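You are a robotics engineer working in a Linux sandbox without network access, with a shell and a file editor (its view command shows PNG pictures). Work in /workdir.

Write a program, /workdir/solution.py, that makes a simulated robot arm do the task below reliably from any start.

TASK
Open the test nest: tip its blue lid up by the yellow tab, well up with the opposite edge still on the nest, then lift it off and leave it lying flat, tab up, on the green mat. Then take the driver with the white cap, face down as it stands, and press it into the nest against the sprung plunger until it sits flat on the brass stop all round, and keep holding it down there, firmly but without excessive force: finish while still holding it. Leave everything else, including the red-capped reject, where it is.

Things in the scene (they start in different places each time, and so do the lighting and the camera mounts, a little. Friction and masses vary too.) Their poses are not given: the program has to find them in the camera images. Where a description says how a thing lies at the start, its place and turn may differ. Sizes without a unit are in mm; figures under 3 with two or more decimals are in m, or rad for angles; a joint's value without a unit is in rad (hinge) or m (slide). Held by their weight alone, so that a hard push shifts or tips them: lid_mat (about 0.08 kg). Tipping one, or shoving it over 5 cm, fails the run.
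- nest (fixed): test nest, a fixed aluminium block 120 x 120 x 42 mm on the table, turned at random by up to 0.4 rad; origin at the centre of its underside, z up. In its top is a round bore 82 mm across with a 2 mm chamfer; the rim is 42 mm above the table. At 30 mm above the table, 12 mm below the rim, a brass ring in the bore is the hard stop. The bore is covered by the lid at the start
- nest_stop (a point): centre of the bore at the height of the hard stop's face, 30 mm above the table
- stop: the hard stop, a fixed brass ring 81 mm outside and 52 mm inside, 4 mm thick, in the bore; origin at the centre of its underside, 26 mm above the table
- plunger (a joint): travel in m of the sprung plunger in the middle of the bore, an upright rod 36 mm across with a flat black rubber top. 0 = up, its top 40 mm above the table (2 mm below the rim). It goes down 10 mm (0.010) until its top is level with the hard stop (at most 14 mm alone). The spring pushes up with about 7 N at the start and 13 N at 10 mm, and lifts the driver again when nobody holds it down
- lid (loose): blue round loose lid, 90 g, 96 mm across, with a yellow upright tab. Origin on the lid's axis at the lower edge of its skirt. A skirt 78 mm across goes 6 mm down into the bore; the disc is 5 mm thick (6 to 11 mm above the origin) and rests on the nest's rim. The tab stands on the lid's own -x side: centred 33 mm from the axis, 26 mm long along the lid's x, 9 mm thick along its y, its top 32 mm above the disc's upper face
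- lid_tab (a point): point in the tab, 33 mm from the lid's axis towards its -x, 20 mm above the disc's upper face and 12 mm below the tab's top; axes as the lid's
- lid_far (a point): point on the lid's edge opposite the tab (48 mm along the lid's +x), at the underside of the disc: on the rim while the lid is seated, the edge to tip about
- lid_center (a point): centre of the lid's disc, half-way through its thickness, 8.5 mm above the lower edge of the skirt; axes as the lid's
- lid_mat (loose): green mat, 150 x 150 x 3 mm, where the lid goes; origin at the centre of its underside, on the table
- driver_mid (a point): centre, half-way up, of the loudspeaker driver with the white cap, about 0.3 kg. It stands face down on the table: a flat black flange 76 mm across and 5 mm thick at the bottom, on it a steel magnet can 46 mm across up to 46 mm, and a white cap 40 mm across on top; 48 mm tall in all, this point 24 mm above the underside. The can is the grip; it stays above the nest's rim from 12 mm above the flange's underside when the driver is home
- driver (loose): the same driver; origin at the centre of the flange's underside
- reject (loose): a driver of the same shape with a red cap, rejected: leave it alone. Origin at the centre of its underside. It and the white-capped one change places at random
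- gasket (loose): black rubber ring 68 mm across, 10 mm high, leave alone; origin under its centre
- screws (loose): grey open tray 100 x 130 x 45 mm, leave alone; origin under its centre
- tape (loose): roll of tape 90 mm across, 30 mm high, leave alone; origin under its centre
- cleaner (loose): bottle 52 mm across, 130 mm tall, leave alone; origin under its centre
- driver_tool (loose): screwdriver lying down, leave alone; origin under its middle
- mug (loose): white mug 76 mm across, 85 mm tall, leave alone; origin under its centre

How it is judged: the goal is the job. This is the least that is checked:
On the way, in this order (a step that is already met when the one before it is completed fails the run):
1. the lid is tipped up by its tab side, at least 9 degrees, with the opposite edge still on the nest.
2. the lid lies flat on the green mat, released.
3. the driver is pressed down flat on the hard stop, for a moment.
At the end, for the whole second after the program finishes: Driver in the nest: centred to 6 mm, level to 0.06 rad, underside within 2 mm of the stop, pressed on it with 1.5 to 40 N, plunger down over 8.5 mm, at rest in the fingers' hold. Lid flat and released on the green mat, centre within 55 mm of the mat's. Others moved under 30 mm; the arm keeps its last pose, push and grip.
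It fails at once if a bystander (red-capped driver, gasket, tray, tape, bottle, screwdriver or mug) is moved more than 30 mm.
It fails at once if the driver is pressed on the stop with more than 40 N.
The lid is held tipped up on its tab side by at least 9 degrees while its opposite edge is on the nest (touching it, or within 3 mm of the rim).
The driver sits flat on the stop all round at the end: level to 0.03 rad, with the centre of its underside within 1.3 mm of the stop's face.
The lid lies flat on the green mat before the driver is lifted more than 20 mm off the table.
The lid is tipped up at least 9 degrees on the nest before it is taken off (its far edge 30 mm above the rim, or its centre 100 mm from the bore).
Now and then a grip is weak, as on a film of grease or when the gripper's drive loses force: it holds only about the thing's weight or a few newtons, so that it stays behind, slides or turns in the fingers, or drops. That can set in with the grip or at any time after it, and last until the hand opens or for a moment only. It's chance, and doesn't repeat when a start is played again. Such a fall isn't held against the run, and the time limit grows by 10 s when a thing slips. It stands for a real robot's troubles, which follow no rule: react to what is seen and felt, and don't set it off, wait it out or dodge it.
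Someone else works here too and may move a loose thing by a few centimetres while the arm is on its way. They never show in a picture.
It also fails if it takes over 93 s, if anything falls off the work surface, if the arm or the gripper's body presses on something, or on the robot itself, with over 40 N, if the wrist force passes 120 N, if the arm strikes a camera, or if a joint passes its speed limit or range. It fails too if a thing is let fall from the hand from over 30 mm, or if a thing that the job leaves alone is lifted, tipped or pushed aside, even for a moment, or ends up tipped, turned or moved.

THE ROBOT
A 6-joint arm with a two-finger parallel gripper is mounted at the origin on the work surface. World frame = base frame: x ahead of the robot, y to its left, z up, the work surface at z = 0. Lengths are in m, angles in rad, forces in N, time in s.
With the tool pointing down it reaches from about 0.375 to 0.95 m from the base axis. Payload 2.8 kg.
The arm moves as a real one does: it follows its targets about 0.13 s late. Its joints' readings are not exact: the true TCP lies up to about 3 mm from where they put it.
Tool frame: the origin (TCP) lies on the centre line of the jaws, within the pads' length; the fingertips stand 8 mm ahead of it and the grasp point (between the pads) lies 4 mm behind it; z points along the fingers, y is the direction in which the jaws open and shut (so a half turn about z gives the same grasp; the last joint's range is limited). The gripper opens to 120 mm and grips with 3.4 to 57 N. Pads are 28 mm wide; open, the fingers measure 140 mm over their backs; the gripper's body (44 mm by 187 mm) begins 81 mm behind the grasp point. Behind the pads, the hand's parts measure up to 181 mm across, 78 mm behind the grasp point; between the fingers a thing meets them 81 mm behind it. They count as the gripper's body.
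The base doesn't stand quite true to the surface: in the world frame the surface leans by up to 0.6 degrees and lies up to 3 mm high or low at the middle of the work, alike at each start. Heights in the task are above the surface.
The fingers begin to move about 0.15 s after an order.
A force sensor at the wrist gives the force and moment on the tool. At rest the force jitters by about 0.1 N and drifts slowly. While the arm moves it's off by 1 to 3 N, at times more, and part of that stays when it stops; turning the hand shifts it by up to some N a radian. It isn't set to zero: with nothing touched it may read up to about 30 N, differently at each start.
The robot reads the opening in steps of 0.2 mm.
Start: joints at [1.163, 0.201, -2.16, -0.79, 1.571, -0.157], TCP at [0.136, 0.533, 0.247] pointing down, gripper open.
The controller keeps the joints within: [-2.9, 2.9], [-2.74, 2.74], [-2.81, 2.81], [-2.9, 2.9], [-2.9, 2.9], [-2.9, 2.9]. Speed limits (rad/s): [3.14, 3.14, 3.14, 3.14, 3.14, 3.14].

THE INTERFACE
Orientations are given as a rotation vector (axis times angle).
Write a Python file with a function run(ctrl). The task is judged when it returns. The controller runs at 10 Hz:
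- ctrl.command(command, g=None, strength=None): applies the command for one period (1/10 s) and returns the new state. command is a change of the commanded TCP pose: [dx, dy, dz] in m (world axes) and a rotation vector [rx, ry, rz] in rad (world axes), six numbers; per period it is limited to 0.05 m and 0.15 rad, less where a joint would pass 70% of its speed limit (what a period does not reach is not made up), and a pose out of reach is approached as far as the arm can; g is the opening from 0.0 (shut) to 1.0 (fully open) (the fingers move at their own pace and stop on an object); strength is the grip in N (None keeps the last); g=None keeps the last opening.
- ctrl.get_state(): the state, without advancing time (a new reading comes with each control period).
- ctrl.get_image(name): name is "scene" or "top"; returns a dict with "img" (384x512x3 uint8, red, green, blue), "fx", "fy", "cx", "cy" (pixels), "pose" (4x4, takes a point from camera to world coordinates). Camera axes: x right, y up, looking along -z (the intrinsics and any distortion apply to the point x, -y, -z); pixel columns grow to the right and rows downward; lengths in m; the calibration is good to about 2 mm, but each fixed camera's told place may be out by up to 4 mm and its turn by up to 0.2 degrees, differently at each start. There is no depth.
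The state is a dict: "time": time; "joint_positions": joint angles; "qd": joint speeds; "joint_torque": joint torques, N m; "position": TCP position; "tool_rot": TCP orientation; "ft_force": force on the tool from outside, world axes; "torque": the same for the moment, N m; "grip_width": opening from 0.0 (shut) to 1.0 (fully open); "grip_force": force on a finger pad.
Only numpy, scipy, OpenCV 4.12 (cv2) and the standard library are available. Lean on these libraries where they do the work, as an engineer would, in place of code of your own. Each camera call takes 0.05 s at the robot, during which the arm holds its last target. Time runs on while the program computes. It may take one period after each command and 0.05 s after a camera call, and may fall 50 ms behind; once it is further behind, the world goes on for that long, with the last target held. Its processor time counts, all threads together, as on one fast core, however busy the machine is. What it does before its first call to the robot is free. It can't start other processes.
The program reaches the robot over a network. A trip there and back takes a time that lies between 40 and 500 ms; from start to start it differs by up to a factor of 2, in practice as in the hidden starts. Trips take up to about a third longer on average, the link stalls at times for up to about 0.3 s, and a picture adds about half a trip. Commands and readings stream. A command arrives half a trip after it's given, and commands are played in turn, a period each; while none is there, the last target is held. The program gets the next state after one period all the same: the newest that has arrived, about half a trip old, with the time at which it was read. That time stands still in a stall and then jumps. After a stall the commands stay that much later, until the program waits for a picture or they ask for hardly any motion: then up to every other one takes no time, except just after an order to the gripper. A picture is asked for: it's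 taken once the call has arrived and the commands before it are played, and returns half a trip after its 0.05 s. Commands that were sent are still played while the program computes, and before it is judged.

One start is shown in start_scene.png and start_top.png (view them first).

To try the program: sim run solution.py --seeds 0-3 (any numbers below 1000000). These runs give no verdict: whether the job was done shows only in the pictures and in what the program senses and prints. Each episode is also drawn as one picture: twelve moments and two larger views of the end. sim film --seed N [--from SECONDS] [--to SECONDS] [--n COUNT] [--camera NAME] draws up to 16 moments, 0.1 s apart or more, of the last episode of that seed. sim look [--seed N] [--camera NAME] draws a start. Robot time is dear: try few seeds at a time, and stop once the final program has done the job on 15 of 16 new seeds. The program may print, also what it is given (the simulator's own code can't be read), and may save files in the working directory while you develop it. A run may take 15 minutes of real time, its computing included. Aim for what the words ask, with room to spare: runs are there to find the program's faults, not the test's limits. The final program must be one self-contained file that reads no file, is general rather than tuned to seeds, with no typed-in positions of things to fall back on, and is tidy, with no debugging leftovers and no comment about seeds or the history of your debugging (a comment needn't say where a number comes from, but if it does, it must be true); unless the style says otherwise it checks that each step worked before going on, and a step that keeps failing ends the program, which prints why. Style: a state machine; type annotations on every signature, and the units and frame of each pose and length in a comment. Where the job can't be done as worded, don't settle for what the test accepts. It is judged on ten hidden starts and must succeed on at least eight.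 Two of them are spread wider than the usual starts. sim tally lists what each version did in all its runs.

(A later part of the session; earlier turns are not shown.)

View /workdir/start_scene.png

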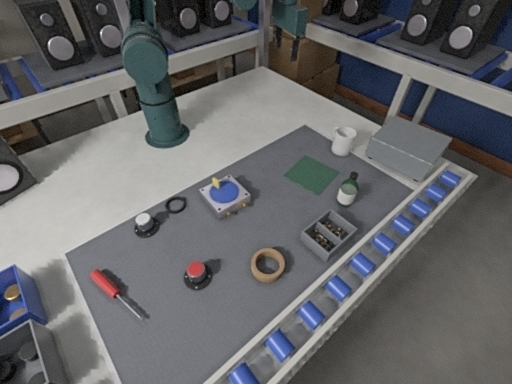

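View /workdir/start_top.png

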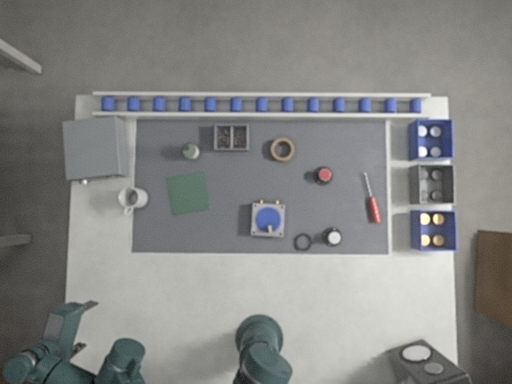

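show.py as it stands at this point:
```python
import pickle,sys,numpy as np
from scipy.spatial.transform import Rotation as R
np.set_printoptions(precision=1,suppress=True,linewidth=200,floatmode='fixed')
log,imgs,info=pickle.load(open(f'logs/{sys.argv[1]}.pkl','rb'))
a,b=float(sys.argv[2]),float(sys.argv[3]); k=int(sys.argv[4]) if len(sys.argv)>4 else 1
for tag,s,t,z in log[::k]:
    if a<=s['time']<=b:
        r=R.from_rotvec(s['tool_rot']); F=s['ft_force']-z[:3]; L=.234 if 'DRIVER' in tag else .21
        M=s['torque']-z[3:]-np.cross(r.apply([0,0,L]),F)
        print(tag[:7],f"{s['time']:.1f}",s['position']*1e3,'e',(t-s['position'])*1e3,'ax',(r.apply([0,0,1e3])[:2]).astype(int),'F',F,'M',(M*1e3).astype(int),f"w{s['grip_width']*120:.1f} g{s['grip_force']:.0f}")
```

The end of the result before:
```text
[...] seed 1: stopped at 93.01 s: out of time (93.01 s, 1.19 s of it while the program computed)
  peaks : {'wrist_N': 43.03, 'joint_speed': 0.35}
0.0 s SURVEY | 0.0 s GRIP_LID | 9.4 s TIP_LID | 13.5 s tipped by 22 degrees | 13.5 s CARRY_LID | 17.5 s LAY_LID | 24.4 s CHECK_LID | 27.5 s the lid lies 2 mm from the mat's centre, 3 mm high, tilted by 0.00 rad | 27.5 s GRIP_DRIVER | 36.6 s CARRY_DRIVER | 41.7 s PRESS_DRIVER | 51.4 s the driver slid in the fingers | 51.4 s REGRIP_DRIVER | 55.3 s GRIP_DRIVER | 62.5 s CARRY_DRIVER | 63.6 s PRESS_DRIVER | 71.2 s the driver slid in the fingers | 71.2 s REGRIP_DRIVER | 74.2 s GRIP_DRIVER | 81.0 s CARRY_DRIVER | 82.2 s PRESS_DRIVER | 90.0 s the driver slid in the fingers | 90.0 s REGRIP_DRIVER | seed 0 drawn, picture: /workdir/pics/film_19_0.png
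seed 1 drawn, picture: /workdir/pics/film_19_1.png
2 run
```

```bash
cd /workdir; python3 show.py 0 44.5 54; echo; python3 show.py 1 45 52
```

```bash
cd /workdir; python3 show.py 0 4.5 15.5; echo; python3 show.py 0 21 28 2; echo; python3 show.py 1 7.5 14 2
```

```text
PRESS_D 44.6 [ 634.3 -121.5   74.1] e [ 0.9 -0.9 -1.6] ax [-2  0] F [-0.0  0.2 -0.2] M [-53  -2   0] w45.2 g55
PRESS_D 44.6 [ 634.9 -121.7   74.3] e [ 0.4 -0.7 -2.3] ax [0 0] F [ 0.2 -0.5  0.3] M [121  52   0] w45.2 g55
PRESS_D 44.8 [ 635.2 -121.8   73.6] e [ 0.1 -0.7 -2.1] ax [0 0] F [-0.2  0.0 -0.1] M [  0 -42   6] w45.2 g55
PRESS_D 44.9 [ 635.4 -121.9   73.2] e [-0.2 -0.7 -2.2] ax [1 0] F [-0.1 -0.0  0.3] M [ -4 -21   0] w45.2 g55
PRESS_D 45.0 [ 635.4 -121.9   72.6] e [-0.3 -0.7 -2.1] ax [2 0] F [ 0.1 -0.1 -0.3] M [15 21 -3] w45.2 g55
PRESS_D 45.1 [ 635.5 -121.9   72.1] e [-0.5 -0.7 -2.1] ax [2 0] F [ 0.2 -0.3  0.4] M [62 66  0] w45.2 g55
PRESS_D 45.2 [ 635.5 -121.9   71.7] e [-0.6 -0.8 -2.2] ax [2 0] F [ 0.1 -0.2  0.1] M [39 29  5] w45.2 g55
PRESS_D 45.3 [ 635.4 -121.9   71.1] e [-0.6 -0.8 -2.1] ax [2 0] F [ 0.0 -0.3 -0.0] M [ 67  16 -11] w45.2 g55
PRESS_D 45.3 [ 635.4 -121.9   70.9] e [-0.7 -0.9 -2.4] ax [2 0] F [ 0.2  0.2 -0.3] M [-44  29 -10] w45.2 g55
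PRESS_D 45.5 [ 635.3 -121.8   70.2] e [-0.7 -0.9 -2.2] ax [1 0] F [-0.1 -0.0  0.0] M [ -6 -15  -4] w45.2 g55
PRESS_D 45.5 [ 635.2 -121.8   69.7] e [-0.6 -1.0 -2.2] ax [1 0] F [-0.0 -0.2 -0.0] M [59 -3 -2] w45.2 g55
PRESS_D 45.6 [ 635.1 -121.8   69.3] e [-0.6 -1.1 -2.3] ax [1 0] F [-0.0  0.1 -0.1] M [-33 -14   1] w45.2 g55
PRESS_D 45.8 [ 634.9 -121.7   68.6] e [-0.5 -1.1 -2.1] ax [0 0] F [-0.1  0.1  0.2] M [-35 -24  -8] w45.2 g55
PRESS_D 45.9 [ 634.8 -121.7   68.1] e [-0.4 -1.2 -2.1] ax [0 0] F [0.2 0.0 0.0] M [-13  41   3] w45.2 g55
PRESS_D 46.0 [ 634.7 -121.7   67.7] e [-0.3 -1.3 -2.2] ax [0 0] F [0.2 0.1 0.1] M [-27  41   1] w45.2 g55
PRESS_D 46.1 [ 634.6 -121.6   67.2] e [-0.2 -1.4 -2.2] ax [0 0] F [ 0.1  0.2 -0.1] M [-31  11  -5] w45.2 g55
PRESS_D 46.1 [ 634.6 -121.6   67.0] e [-0.1 -1.5 -2.5] ax [0 0] F [-0.0 -0.2  0.4] M [51 -5  2] w45.2 g55
PRESS_D 46.2 [ 634.5 -121.6   66.4] e [-0.0 -1.6 -2.4] ax [0 0] F [-0.2  0.1  0.2] M [-41 -56  -3] w45.2 g55
PRESS_D 46.4 [ 635.1 -121.8   66.1] e [-0.6 -1.4 -2.6] ax [0 0] F [0.2 0.1 0.2] M [-33  28 -11] w45.2 g55
PRESS_D 46.4 [ 634.9 -121.7   65.6] e [-0.5 -1.5 -2.6] ax [0 0] F [ 0.1  0.3 -0.2] M [-81  45   3] w45.2 g55
PRESS_D 46.5 [ 634.9 -121.7   65.0] e [-0.4 -1.6 -2.5] ax [0 0] F [0.2 0.2 0.3] M [-46  56   3] w45.2 g55
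PRESS_D 46.6 [ 634.8 -121.7   64.6] e [-0.4 -1.7 -2.6] ax [0 0] F [ 0.1 -0.1  0.1] M [32 17 -9] w45.2 g55
PRESS_D 46.8 [ 634.6 -122.5   63.7] e [-0.1 -0.9 -2.2] ax [0 0] F [-0.1  0.1  0.1] M [-34 -14   0] w45.2 g55
PRESS_D 46.9 [ 634.8 -122.7   63.6] e [-0.3 -0.6 -2.6] ax [0 0] F [-1.4  1.0  3.5] M [-43  50   1] w45.2 g55
PRESS_D 47.0 [ 634.9 -122.7   63.5] e [-0.5 -0.5 -3.0] ax [1 0] F [-3.5  2.0  6.8] M [-95 -43   0] w45.2 g55
PRESS_D 47.0 [ 635.2 -122.8   63.4] e [-0.9 -0.2 -3.4] ax [1 0] F [-3.2  2.1  7.0] M [-66   4  -3] w45.2 g55
PRESS_D 47.2 [ 635.4 -123.0   62.7] e [-1.4  0.2 -3.2] ax [2 0] F [-2.9  2.2  7.5] M [-36 -16  -6] w45.2 g55
PRESS_D 47.3 [ 635.3 -123.0   62.1] e [-1.6  0.4 -3.1] ax [1 0] F [-2.6  2.3  7.9] M [-56  -3   7] w45.2 g55
PRESS_D 47.4 [ 635.3 -123.0   61.6] e [-1.8  0.7 -3.1] ax [1 0] F [-2.4  2.3  8.0] M [-38   3  -4] w45.2 g55
PRESS_D 47.5 [ 635.3 -123.0   61.1] e [-1.9  0.9 -3.1] ax [1 0] F [-2.5  2.2  8.5] M [ 29 -30   1] w45.2 g55
PRESS_D 47.6 [ 635.3 -123.0   60.8] e [-2.1  1.2 -3.3] ax [2 0] F [-2.5  2.4  8.4] M [11 -8  3] w45.2 g55
PRESS_D 47.7 [ 635.3 -123.0   60.4] e [-2.4  1.4 -3.4] ax [2 0] F [-2.6  2.4  8.8] M [18 21 -3] w45.2 g55
PRESS_D 47.8 [ 635.3 -123.0   60.1] e [-2.5  1.6 -3.6] ax [2 0] F [-2.9  2.6  9.0] M [ -6 -17   3] w45.2 g55
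PRESS_D 47.8 [ 635.4 -123.0   59.9] e [-2.8  1.9 -3.9] ax [2 0] F [-2.9  2.7  9.2] M [-40  -8   3] w45.2 g55
PRESS_D 48.0 [ 635.4 -123.0   59.4] e [-3.0  2.2 -3.9] ax [2 0] F [-2.9  2.6  9.4] M [17 38  1] w45.2 g55
PRESS_D 48.1 [ 635.4 -123.0   59.1] e [-3.2  2.4 -4.1] ax [2 0] F [-2.9  2.6  9.5] M [12 42  9] w45.2 g55
PRESS_D 48.2 [ 635.4 -123.0   58.8] e [-3.4  2.7 -4.3] ax [3 0] F [-3.4  2.4  9.7] M [ 67 -28  10] w45.2 g55
PRESS_D 48.3 [ 635.4 -123.0   58.5] e [-3.7  2.9 -4.5] ax [3 0] F [-3.5  2.7 10.2] M [  2 -50   3] w45.2 g55
PRESS_D 48.4 [ 635.4 -123.0   58.2] e [-3.9  3.2 -4.7] ax [3 0] F [-3.4  2.8 10.1] M [  6 -18   4] w45.2 g55
PRESS_D 48.5 [ 635.4 -123.0   57.9] e [-4.2  3.5 -4.9] ax [3 0] F [-3.3  2.8 10.4] M [ 3  9 -2] w45.2 g55
PRESS_D 48.6 [ 635.4 -123.0   57.5] e [-4.4  3.7 -5.0] ax [ 3 -1] F [-3.5  2.8 10.7] M [ 28 -12   7] w45.2 g55
PRESS_D 48.7 [ 635.4 -123.0   57.2] e [-4.7  4.0 -5.2] ax [ 3 -1] F [-3.2  2.6 10.9] M [47 66  0] w45.2 g55
PRESS_D 48.8 [ 635.4 -123.0   56.9] e [-4.9  4.2 -5.4] ax [ 3 -1] F [-3.3  2.8 10.8] M [26 41 -4] w45.2 g55
PRESS_D 48.9 [ 635.3 -123.0   56.6] e [-5.1  4.5 -5.6] ax [ 3 -1] F [-3.4  2.7 11.3] M [52  2  0] w45.2 g55
PRESS_D 49.0 [ 635.3 -123.0   56.3] e [-5.4  4.8 -5.8] ax [ 3 -1] F [-3.3  2.8 11.4] M [28 38 -3] w45.2 g55
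PRESS_D 49.0 [ 635.3 -123.0   56.1] e [-5.6  5.0 -6.1] ax [ 3 -1] F [-3.0  3.0 11.5] M [-24  95   9] w45.2 g55
PRESS_D 49.2 [ 635.3 -123.0   55.7] e [-5.8  5.3 -6.2] ax [ 3 -1] F [-3.6  3.1 12.0] M [-58 -60  11] w45.2 g55
PRESS_D 49.3 [ 635.3 -123.0   55.4] e [-6.1  5.6 -6.4] ax [ 3 -1] F [-3.5  3.0 11.8] M [-36 -40   0] w45.2 g55
PRESS_D 49.4 [ 635.3 -123.0   55.1] e [-6.3  5.8 -6.6] ax [ 3 -1] F [-3.2  3.1 12.4] M [-66   3  -2] w45.2 g55
PRESS_D 49.5 [ 635.3 -123.0   54.8] e [-6.5  6.1 -6.8] ax [ 3 -1] F [-3.0  2.7 12.2] M [25 28  0] w45.2 g55
PRESS_D 49.5 [ 635.3 -123.0   54.6] e [-6.7  6.4 -7.1] ax [ 3 -1] F [-3.2  2.6 12.6] M [ 32 -12   3] w45.2 g55
PRESS_D 49.7 [ 635.3 -123.0   54.2] e [-7.0  6.7 -7.2] ax [ 4 -1] F [-2.5  2.7 12.5] M [ 22 103   4] w45.2 g55
PRESS_D 49.7 [ 635.3 -123.0   54.0] e [-7.1  6.9 -7.5] ax [ 3 -1] F [-2.7  2.9 12.9] M [-27  39   9] w45.2 g55
PRESS_D 49.8 [ 635.3 -123.0   53.7] e [-7.3  7.2 -7.7] ax [ 4 -1] F [-2.5  2.6 13.0] M [38 45  5] w45.2 g55
PRESS_D 49.9 [ 635.2 -123.0   53.5] e [-7.5  7.4 -8.0] ax [ 4 -1] F [-2.8  2.6 14.8] M [15  4  3] w45.2 g55
PRESS_D 50.1 [ 635.2 -123.0   53.5] e [-7.7  7.7 -8.5] ax [ 5 -1] F [-5.2  3.4 18.5] M [ -19 -117   33] w45.2 g55
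PRESS_D 50.2 [ 635.3 -123.0   53.5] e [-8.0  8.0 -8.7] ax [ 5 -1] F [-6.8  3.7 21.4] M [  34 -102   21] w45.2 g55
PRESS_D 50.3 [ 635.3 -123.0   53.5] e [-8.4  8.3 -8.9] ax [ 5 -2] F [-8.4  3.0 24.2] M [ 182 -164   -5] w45.2 g55
PRESS_D 50.4 [ 635.5 -123.0   53.5] e [-9.0  8.5 -9.0] ax [ 6 -3] F [-8.2  2.4 25.4] M [ 295 -132   32] w45.2 g55
PRESS_D 50.5 [ 635.7 -123.0   53.5] e [-9.7  8.9 -9.0] ax [ 6 -4] F [-8.7  1.9 26.2] M [ 371 -179   61] w45.2 g55
PRESS_D 50.6 [ 635.7 -123.0   53.5] e [-10.3   9.1  -9.0] ax [ 6 -4] F [-8.9  1.8 26.9] M [ 362 -194   32] w45.2 g55
PRESS_D 50.7 [ 635.7 -123.0   53.5] e [-10.8   9.3  -9.0] ax [ 6 -4] F [-8.6  1.7 26.8] M [ 328 -186   48] w45.2 g55
PRESS_D 50.7 [ 635.7 -123.0   53.5] e [-11.3   9.5  -9.0] ax [ 7 -4] F [-6.2  0.6 25.6] M [ 402 -140   22] w45.2 g55
PRESS_D 50.9 [ 635.6 -123.0   53.5] e [-11.7   9.7  -9.0] ax [ 7 -4] F [-3.7  0.1 24.7] M [347 -79 -10] w45.2 g55
PRESS_D 51.0 [ 635.6 -123.0   53.5] e [-12.0   9.8  -9.0] ax [ 7 -4] F [-1.9 -0.6 24.0] M [406   5  -6] w45.2 g55
PRESS_D 51.1 [ 635.6 -123.0   53.5] e [-12.1   9.9  -9.1] ax [ 7 -4] F [ 0.7 -1.1 23.0] M [385 153 -23] w45.2 g55
PRESS_D 51.2 [ 635.5 -123.0   53.5] e [-12.2  10.0  -9.3] ax [ 7 -4] F [ 2.1 -1.5 22.5] M [362 152 -20] w45.2 g55
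PRESS_D 51.3 [ 635.5 -122.9   53.5] e [-12.2  10.0  -9.4] ax [ 7 -4] F [ 3.5 -1.8 22.2] M [368 208  -7] w45.2 g55
PRESS_D 51.3 [ 635.5 -122.9   53.6] e [-12.1  10.1  -9.6] ax [ 7 -4] F [ 3.7 -1.9 22.3] M [328 171  -3] w45.2 g55
PRESS_D 51.5 [ 635.5 -122.9   53.6] e [-12.0  10.1  -9.7] ax [ 8 -4] F [ 4.0 -2.3 22.0] M [320 212  -4] w45.2 g55
PRESS_D 51.6 [ 635.5 -122.9   53.5] e [-12.0  10.1  -9.9] ax [ 8 -4] F [ 3.7 -2.6 21.7] M [274 188   4] w45.2 g55
PRESS_D 51.6 [ 635.5 -122.9   53.5] e [-11.9  10.1 -10.0] ax [ 8 -4] F [ 3.8 -3.0 22.1] M [279 222  14] w45.2 g55
PRESS_D 51.8 [ 635.5 -122.9   53.5] e [-11.8  10.1 -10.2] ax [ 7 -3] F [ 3.7 -3.7 22.3] M [258 175  -7] w45.2 g55
PRESS_D 51.9 [ 635.5 -122.9   53.5] e [-11.8  10.1 -10.3] ax [ 7 -3] F [ 5.1 -4.8 23.5] M [245 234 -28] w45.2 g55
PRESS_D 52.0 [ 635.5 -122.9   53.5] e [-11.6  10.0 -10.4] ax [ 6 -2] F [ 6.3 -5.6 24.2] M [226 303 -49] w45.2 g55
PRESS_D 52.1 [ 635.4 -122.9   53.5] e [-11.4   9.9 -10.5] ax [ 5 -1] F [ 7.4 -6.5 25.4] M [187 346 -57] w45.2 g55
PRESS_D 52.1 [ 635.4 -122.8   53.5] e [-11.1   9.6 -10.5] ax [ 5 -1] F [ 6.6 -6.8 27.2] M [175 310 -31] w45.2 g55
PRESS_D 52.3 [ 635.4 -122.8   53.5] e [-11.0   9.4 -10.4] ax [3 0] F [ 2.1 -6.3 31.9] M [124 136 -74] w45.2 g55
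PRESS_D 52.3 [ 635.4 -122.8   53.4] e [-11.0   9.3 -10.1] ax [2 0] F [-0.3 -5.8 35.0] M [   9    8 -102] w45.2 g55
PRESS_D 52.5 [ 635.5 -122.8   53.4] e [-11.1   9.1  -9.8] ax [0 0] F [-4.0 -5.2 39.9] M [ -89  -87 -108] w45.2 g55
PRESS_D 52.5 [ 635.5 -122.8   53.4] e [-11.5   9.0  -9.3] ax [0 2] F [-7.1 -2.8 44.0] M [-499 -126 -100] w45.2 g55
PRESS_D 52.6 [ 635.5 -122.9   53.4] e [-11.9   9.0  -8.8] ax [-2  4] F [-8.5 -2.1 45.0] M [-679 -199 -124] w45.2 g55
PRESS_D 52.7 [ 635.5 -122.9   53.4] e [-12.4   9.1  -8.3] ax [-3  5] F [-7.4 -1.6 43.3] M [-903 -164 -110] w45.2 g55
PRESS_D 52.9 [ 635.5 -122.9   53.5] e [-12.8   9.2  -7.9] ax [-5  8] F [-4.2 -2.1 39.9] M [-971    1  -97] w45.2 g55
PRESS_D 53.0 [ 635.5 -123.0   53.6] e [-13.1   9.3  -7.5] ax [-6 11] F [-0.3 -3.4 34.4] M [-895  -66  -27] w45.2 g55
PRESS_D 53.0 [ 635.4 -123.1   53.7] e [-13.1   9.3  -7.2] ax [-6 13] F [ 3.4 -4.6 30.2] M [-742  115   43] w45.2 g55
PRESS_D 53.2 [ 635.2 -123.1   53.9] e [-12.9   9.3  -7.2] ax [-6 15] F [ 6.2 -5.6 25.2] M [-599  132   85] w45.2 g55
REGRIP_ 53.3 [ 634.9 -122.9   53.9] e [-12.4   9.0  -7.1] ax [-7 17] F [ 6.1 -5.4 22.7] M [-520  104   85] w45.2 g55
REGRIP_ 53.4 [ 634.6 -122.7   54.0] e [-11.7   8.5  -6.5] ax [-8 18] F [ 5.7 -5.0 19.9] M [-500   79   64] w45.2 g55
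REGRIP_ 53.5 [ 634.4 -122.6   54.0] e [-10.8   7.9  -5.5] ax [-8 18] F [ 5.5 -5.0 19.2] M [-454   87   60] w45.2 g55
REGRIP_ 53.5 [ 634.4 -122.6   54.1] e [-9.8  7.3 -4.1] ax [-8 18] F [ 5.5 -4.9 18.3] M [-449   71   56] w45.2 g55
REGRIP_ 53.7 [ 634.4 -122.6   54.1] e [-8.6  6.5 -2.5] ax [-8 18] F [ 5.9 -5.2 17.4] M [-399   87   62] w45.2 g55
REGRIP_ 53.8 [ 634.3 -122.5   54.1] e [-7.1  5.5 -0.7] ax [-8 19] F [ 4.7 -4.8 16.9] M [-397  -35   44] w45.2 g55
REGRIP_ 53.9 [ 634.1 -122.4   54.1] e [-5.6  4.4  1.2] ax [-9 19] F [ 4.6 -4.9 15.1] M [-299  -19   41] w45.2 g55
REGRIP_ 54.0 [ 633.9 -122.2   54.2] e [-4.0  3.4  3.1] ax [-9 19] F [ 4.5 -4.5 13.2] M [-196  -47   36] w45.2 g55

PRESS_D 45.0 [574.6 136.0  64.9] e [ 0.1 -0.7 -1.9] ax [0 0] F [ 0.4 -0.0 -0.2] M [ -1 102   4] w45.2 g55
PRESS_D 45.1 [574.6 136.1  64.4] e [ 0.1 -0.8 -1.9] ax [0 0] F [ 0.2  0.1 -0.0] M [-32  43   2] w45.2 g55
PRESS_D 45.2 [574.7 136.1  64.1] e [ 0.0 -0.9 -2.1] ax [0 0] F [0.1 0.1 0.1] M [-15  26  10] w45.2 g55
PRESS_D 45.3 [574.7 136.1  63.4] e [-0.0 -1.0 -1.9] ax [0 0] F [ 0.2 -0.2  0.1] M [29 59 13] w45.2 g55
PRESS_D 45.4 [574.9 136.1  63.2] e [-0.2 -1.0 -2.2] ax [1 0] F [-2.2 -0.3  4.4] M [-39  30 -17] w45.2 g55
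PRESS_D 45.5 [574.9 136.1  63.1] e [-0.5 -1.1 -2.6] ax [1 0] F [-3.8 -0.7  6.9] M [  6  50 -10] w45.2 g55
PRESS_D 45.6 [574.9 136.1  62.5] e [-0.7 -1.2 -2.5] ax [1 1] F [-3.2 -0.0  6.9] M [-27 112  -8] w45.2 g55
PRESS_D 45.7 [574.9 136.1  61.9] e [-0.9 -1.2 -2.4] ax [1 2] F [-3.3  0.5  7.4] M [42 47  2] w45.2 g55
PRESS_D 45.8 [574.9 136.0  61.4] e [-1.1 -1.2 -2.4] ax [1 2] F [-3.3  1.3  7.7] M [-32  26  10] w45.2 g55
PRESS_D 45.9 [574.9 136.0  60.9] e [-1.3 -1.2 -2.4] ax [1 3] F [-3.3  1.7  8.4] M [-23  21  32] w45.2 g55
PRESS_D 46.0 [574.9 136.0  60.5] e [-1.5 -1.1 -2.5] ax [1 3] F [-3.3  1.7  8.5] M [-22  36  12] w45.2 g55
PRESS_D 46.1 [574.9 136.0  60.1] e [-1.8 -1.1 -2.6] ax [1 3] F [-3.8  2.0  8.3] M [-82 -50  19] w45.2 g55
PRESS_D 46.2 [574.9 136.0  59.8] e [-2.0 -1.1 -2.8] ax [1 3] F [-3.9  1.8  8.7] M [-58 -38  20] w45.2 g55
PRESS_D 46.3 [574.9 136.0  59.4] e [-2.2 -1.0 -2.9] ax [1 3] F [-4.0  1.9  8.8] M [-76 -26  10] w45.2 g55
PRESS_D 46.4 [574.9 136.0  59.0] e [-2.5 -1.0 -3.0] ax [1 3] F [-4.3  1.7  9.0] M [-43 -86   5] w45.2 g55
PRESS_D 46.5 [574.9 136.0  58.7] e [-2.7 -0.9 -3.2] ax [2 3] F [-4.1  1.8  9.7] M [-72 -31  16] w45.2 g55
PRESS_D 46.6 [574.9 136.0  58.3] e [-3.0 -0.9 -3.3] ax [2 3] F [-4.3  1.4  9.6] M [ 19 -37  14] w45.2 g55
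PRESS_D 46.7 [574.9 136.0  57.9] e [-3.3 -0.9 -3.4] ax [2 3] F [-4.3  1.4  9.9] M [ 25 -35  10] w45.2 g55
PRESS_D 46.8 [574.9 136.0  57.6] e [-3.5 -0.9 -3.6] ax [2 3] F [-4.0  1.8 10.1] M [-84  52  25] w45.2 g55
PRESS_D 46.9 [574.9 136.0  57.2] e [-3.8 -0.8 -3.7] ax [2 3] F [-4.5  2.0 10.5] M [-120  -86   22] w45.2 g55
PRESS_D 47.0 [574.9 136.0  56.8] e [-4.0 -0.8 -3.8] ax [2 3] F [-4.4  2.2 10.5] M [-89 -44  11] w45.2 g55
PRESS_D 47.1 [574.9 136.0  56.5] e [-4.3 -0.7 -4.0] ax [2 3] F [-4.2  2.5 10.6] M [-107    1   14] w45.2 g55
PRESS_D 47.2 [574.9 136.0  56.1] e [-4.5 -0.6 -4.1] ax [2 3] F [-4.0  2.6 11.1] M [-69  35  11] w45.2 g55
PRESS_D 47.3 [574.9 136.0  55.9] e [-4.8 -0.6 -4.4] ax [3 2] F [-4.3  2.6 11.2] M [-56 -32  21] w45.2 g55
PRESS_D 47.4 [574.9 136.0  55.4] e [-5.0 -0.5 -4.4] ax [3 2] F [-4.1  2.9 11.5] M [-54   0  25] w45.2 g55
PRESS_D 47.5 [574.9 136.0  55.2] e [-5.2 -0.4 -4.7] ax [3 2] F [-3.8  3.1 11.5] M [-68  22  14] w45.2 g55
PRESS_D 47.6 [574.9 135.9  54.7] e [-5.5 -0.3 -4.7] ax [3 2] F [-3.7  3.2 11.8] M [-15  43  13] w45.2 g55
PRESS_D 47.7 [574.8 136.0  54.4] e [-5.7 -0.2 -4.9] ax [3 2] F [-3.5  3.5 12.1] M [-59  33  15] w45.2 g55
PRESS_D 47.8 [574.8 136.0  54.1] e [-5.9 -0.1 -5.1] ax [3 2] F [-3.2  3.6 12.4] M [-37  65   2] w45.2 g55
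PRESS_D 47.9 [574.8 136.0  53.7] e [-6.1  0.1 -5.2] ax [3 2] F [-2.9  3.8 12.7] M [-37 111  20] w45.2 g55
PRESS_D 48.0 [574.8 135.9  53.4] e [-6.2  0.2 -5.4] ax [3 2] F [-2.9  3.9 13.0] M [-11  46  19] w45.2 g55
PRESS_D 48.1 [574.9 136.0  53.3] e [-6.5  0.3 -5.8] ax [3 2] F [-5.4  4.1 16.6] M [-126  -18    8] w45.2 g55
PRESS_D 48.2 [574.9 136.0  53.2] e [-6.8  0.4 -6.1] ax [4 2] F [-8.5  4.4 21.4] M [-234  -95   -3] w45.2 g55
PRESS_D 48.3 [575.1 135.9  53.2] e [-7.4  0.7 -6.2] ax [5 1] F [-9.0  4.3 23.5] M [-222  -92    0] w45.2 g55
PRESS_D 48.4 [575.3 135.9  53.1] e [-8.1  0.9 -6.3] ax [6 1] F [-10.1   4.1  25.7] M [-236 -158  -31] w45.2 g55
PRESS_D 48.5 [575.3 135.9  53.1] e [-8.7  1.0 -6.3] ax [6 0] F [-11.4   3.1  28.0] M [-137 -190  -22] w45.2 g55
PRESS_D 48.6 [575.3 135.9  53.1] e [-9.3  1.1 -6.2] ax [6 0] F [-10.8   2.2  27.4] M [  75 -110  -16] w45.2 g55
PRESS_D 48.7 [575.3 135.9  53.1] e [-9.9  1.2 -6.2] ax [ 6 -1] F [-10.8   1.9  27.2] M [ 139 -162  -18] w45.2 g55
PRESS_D 48.8 [575.3 135.9  53.1] e [-10.5   1.2  -6.1] ax [ 6 -1] F [-10.3   1.2  27.2] M [ 272 -121  -11] w45.2 g55
PRESS_D 48.9 [575.3 135.9  53.1] e [-11.1   1.3  -6.1] ax [ 6 -2] F [-10.1   0.8  26.7] M [ 336 -132  -31] w45.2 g55
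PRESS_D 49.0 [575.3 135.9  53.1] e [-11.7   1.2  -6.0] ax [ 6 -2] F [-9.5  0.4 26.6] M [417 -61 -25] w45.2 g55
PRESS_D 49.1 [575.2 135.9  53.1] e [-12.2   1.2  -6.0] ax [ 7 -2] F [-5.6  1.1 24.3] M [344  29 -50] w45.2 g55
PRESS_D 49.2 [575.2 136.0  53.1] e [-12.5   1.2  -6.1] ax [ 7 -2] F [-3.1  1.5 23.0] M [291 107 -46] w45.2 g55
PRESS_D 49.3 [575.1 136.0  53.1] e [-12.7   1.2  -6.2] ax [ 7 -2] F [-0.7  1.7 21.7] M [309 210 -30] w45.2 g55
PRESS_D 49.4 [575.1 136.0  53.2] e [-12.8   1.3  -6.4] ax [ 7 -2] F [ 1.5  1.9 21.0] M [300 299 -40] w45.2 g55
PRESS_D 49.5 [575.1 135.9  53.1] e [-12.8   1.3  -6.6] ax [ 7 -2] F [ 2.7  2.3 20.2] M [235 271 -45] w45.2 g55
PRESS_D 49.6 [575.1 136.0  53.2] e [-12.7   1.4  -6.8] ax [ 7 -2] F [ 3.3  2.7 20.0] M [138 300 -22] w45.2 g55
PRESS_D 49.7 [575.1 135.9  53.2] e [-12.7   1.5  -7.1] ax [ 7 -2] F [ 3.3  2.3 20.1] M [260 302 -30] w45.2 g55
PRESS_D 49.8 [575.1 135.9  53.2] e [-12.6   1.6  -7.3] ax [ 7 -2] F [ 3.5  2.5 20.2] M [176 339 -31] w45.2 g55
PRESS_D 49.9 [575.0 135.9  53.1] e [-12.5   1.6  -7.5] ax [ 7 -2] F [ 3.5  2.3 20.1] M [236 328 -34] w45.2 g55
PRESS_D 50.0 [575.1 135.9  53.2] e [-12.5   1.7  -7.8] ax [ 7 -2] F [ 3.5  1.9 20.1] M [181 329 -27] w45.2 g55
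PRESS_D 50.1 [575.1 136.0  53.2] e [-12.4   1.7  -8.0] ax [ 7 -1] F [ 3.3  1.4 20.4] M [179 282 -45] w45.2 g55
PRESS_D 50.2 [575.0 136.0  53.1] e [-12.3   1.7  -8.2] ax [ 7 -1] F [ 3.4  0.9 20.0] M [190 325 -47] w45.2 g55
PRESS_D 50.3 [575.1 136.0  53.1] e [-12.3   1.7  -8.5] ax [ 7 -1] F [ 3.8  0.5 21.4] M [174 289 -73] w45.2 g55
PRESS_D 50.4 [575.0 136.0  53.1] e [-12.2   1.7  -8.6] ax [ 6 -1] F [ 4.4  0.1 22.5] M [ 166  325 -100] w45.2 g55
PRESS_D 50.5 [575.0 136.0  53.1] e [-12.1   1.7  -8.8] ax [5 0] F [ 4.9 -0.2 24.3] M [  85  282 -103] w45.2 g55
PRESS_D 50.6 [575.0 136.0  53.1] e [-11.9   1.6  -8.8] ax [4 0] F [ 2.1 -1.0 28.1] M [  99  176 -124] w45.2 g55
PRESS_D 50.7 [575.1 136.0  53.1] e [-11.9   1.5  -8.7] ax [3 0] F [-0.6 -2.2 32.2] M [ 181   83 -143] w45.2 g55
PRESS_D 50.8 [575.1 136.0  53.1] e [-12.1   1.4  -8.5] ax [2 0] F [-3.4 -3.0 36.2] M [ 178  -23 -160] w45.2 g55
PRESS_D 50.9 [575.1 136.0  53.1] e [-12.3   1.2  -8.1] ax [1 0] F [-5.9 -3.5 40.3] M [ 109 -126 -172] w45.2 g55
PRESS_D 51.0 [575.1 136.0  53.1] e [-12.7   1.0  -7.5] ax [0 0] F [-7.5 -4.2 43.3] M [ 111 -190 -206] w45.2 g55
PRESS_D 51.1 [575.1 136.0  53.1] e [-13.2   0.7  -7.0] ax [0 0] F [-7.9 -3.3 44.6] M [-145 -255 -194] w45.2 g55
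PRESS_D 51.2 [575.1 136.0  53.1] e [-13.6   0.6  -6.6] ax [-1  1] F [-2.7 -1.4 37.7] M [-491 -143 -192] w45.2 g55
PRESS_D 51.3 [575.1 136.0  53.1] e [-13.8   0.5  -6.2] ax [-3  3] F [ 2.7 -0.3 30.3] M [-621  -12  -83] w45.2 g55
PRESS_D 51.4 [575.0 135.9  53.2] e [-13.6   0.5  -6.1] ax [-4  5] F [ 5.9  0.1 25.1] M [-592   16   10] w45.2 g55
REGRIP_ 51.5 [574.8 135.8  53.4] e [-13.2   0.6  -6.0] ax [-6  7] F [ 8.2  0.0 20.7] M [-418  124   81] w45.2 g55
REGRIP_ 51.6 [574.6 135.7  53.4] e [-12.5   0.6  -5.3] ax [-7  8] F [ 8.4 -0.0 18.5] M [-352  108   79] w45.2 g55
REGRIP_ 51.7 [574.4 135.7  53.5] e [-11.4   0.6  -4.2] ax [-8  9] F [ 8.2  0.1 17.8] M [-358   75   79] w45.2 g55
REGRIP_ 51.8 [574.2 135.7  53.5] e [-10.0   0.6  -2.7] ax [-8  9] F [ 8.1 -0.1 17.4] M [-284   90   92] w45.2 g55
REGRIP_ 51.9 [574.0 135.7  53.5] e [-8.4  0.5 -0.9] ax [-9  9] F [ 7.5  0.1 15.6] M [-333   22   69] w45.2 g55
```

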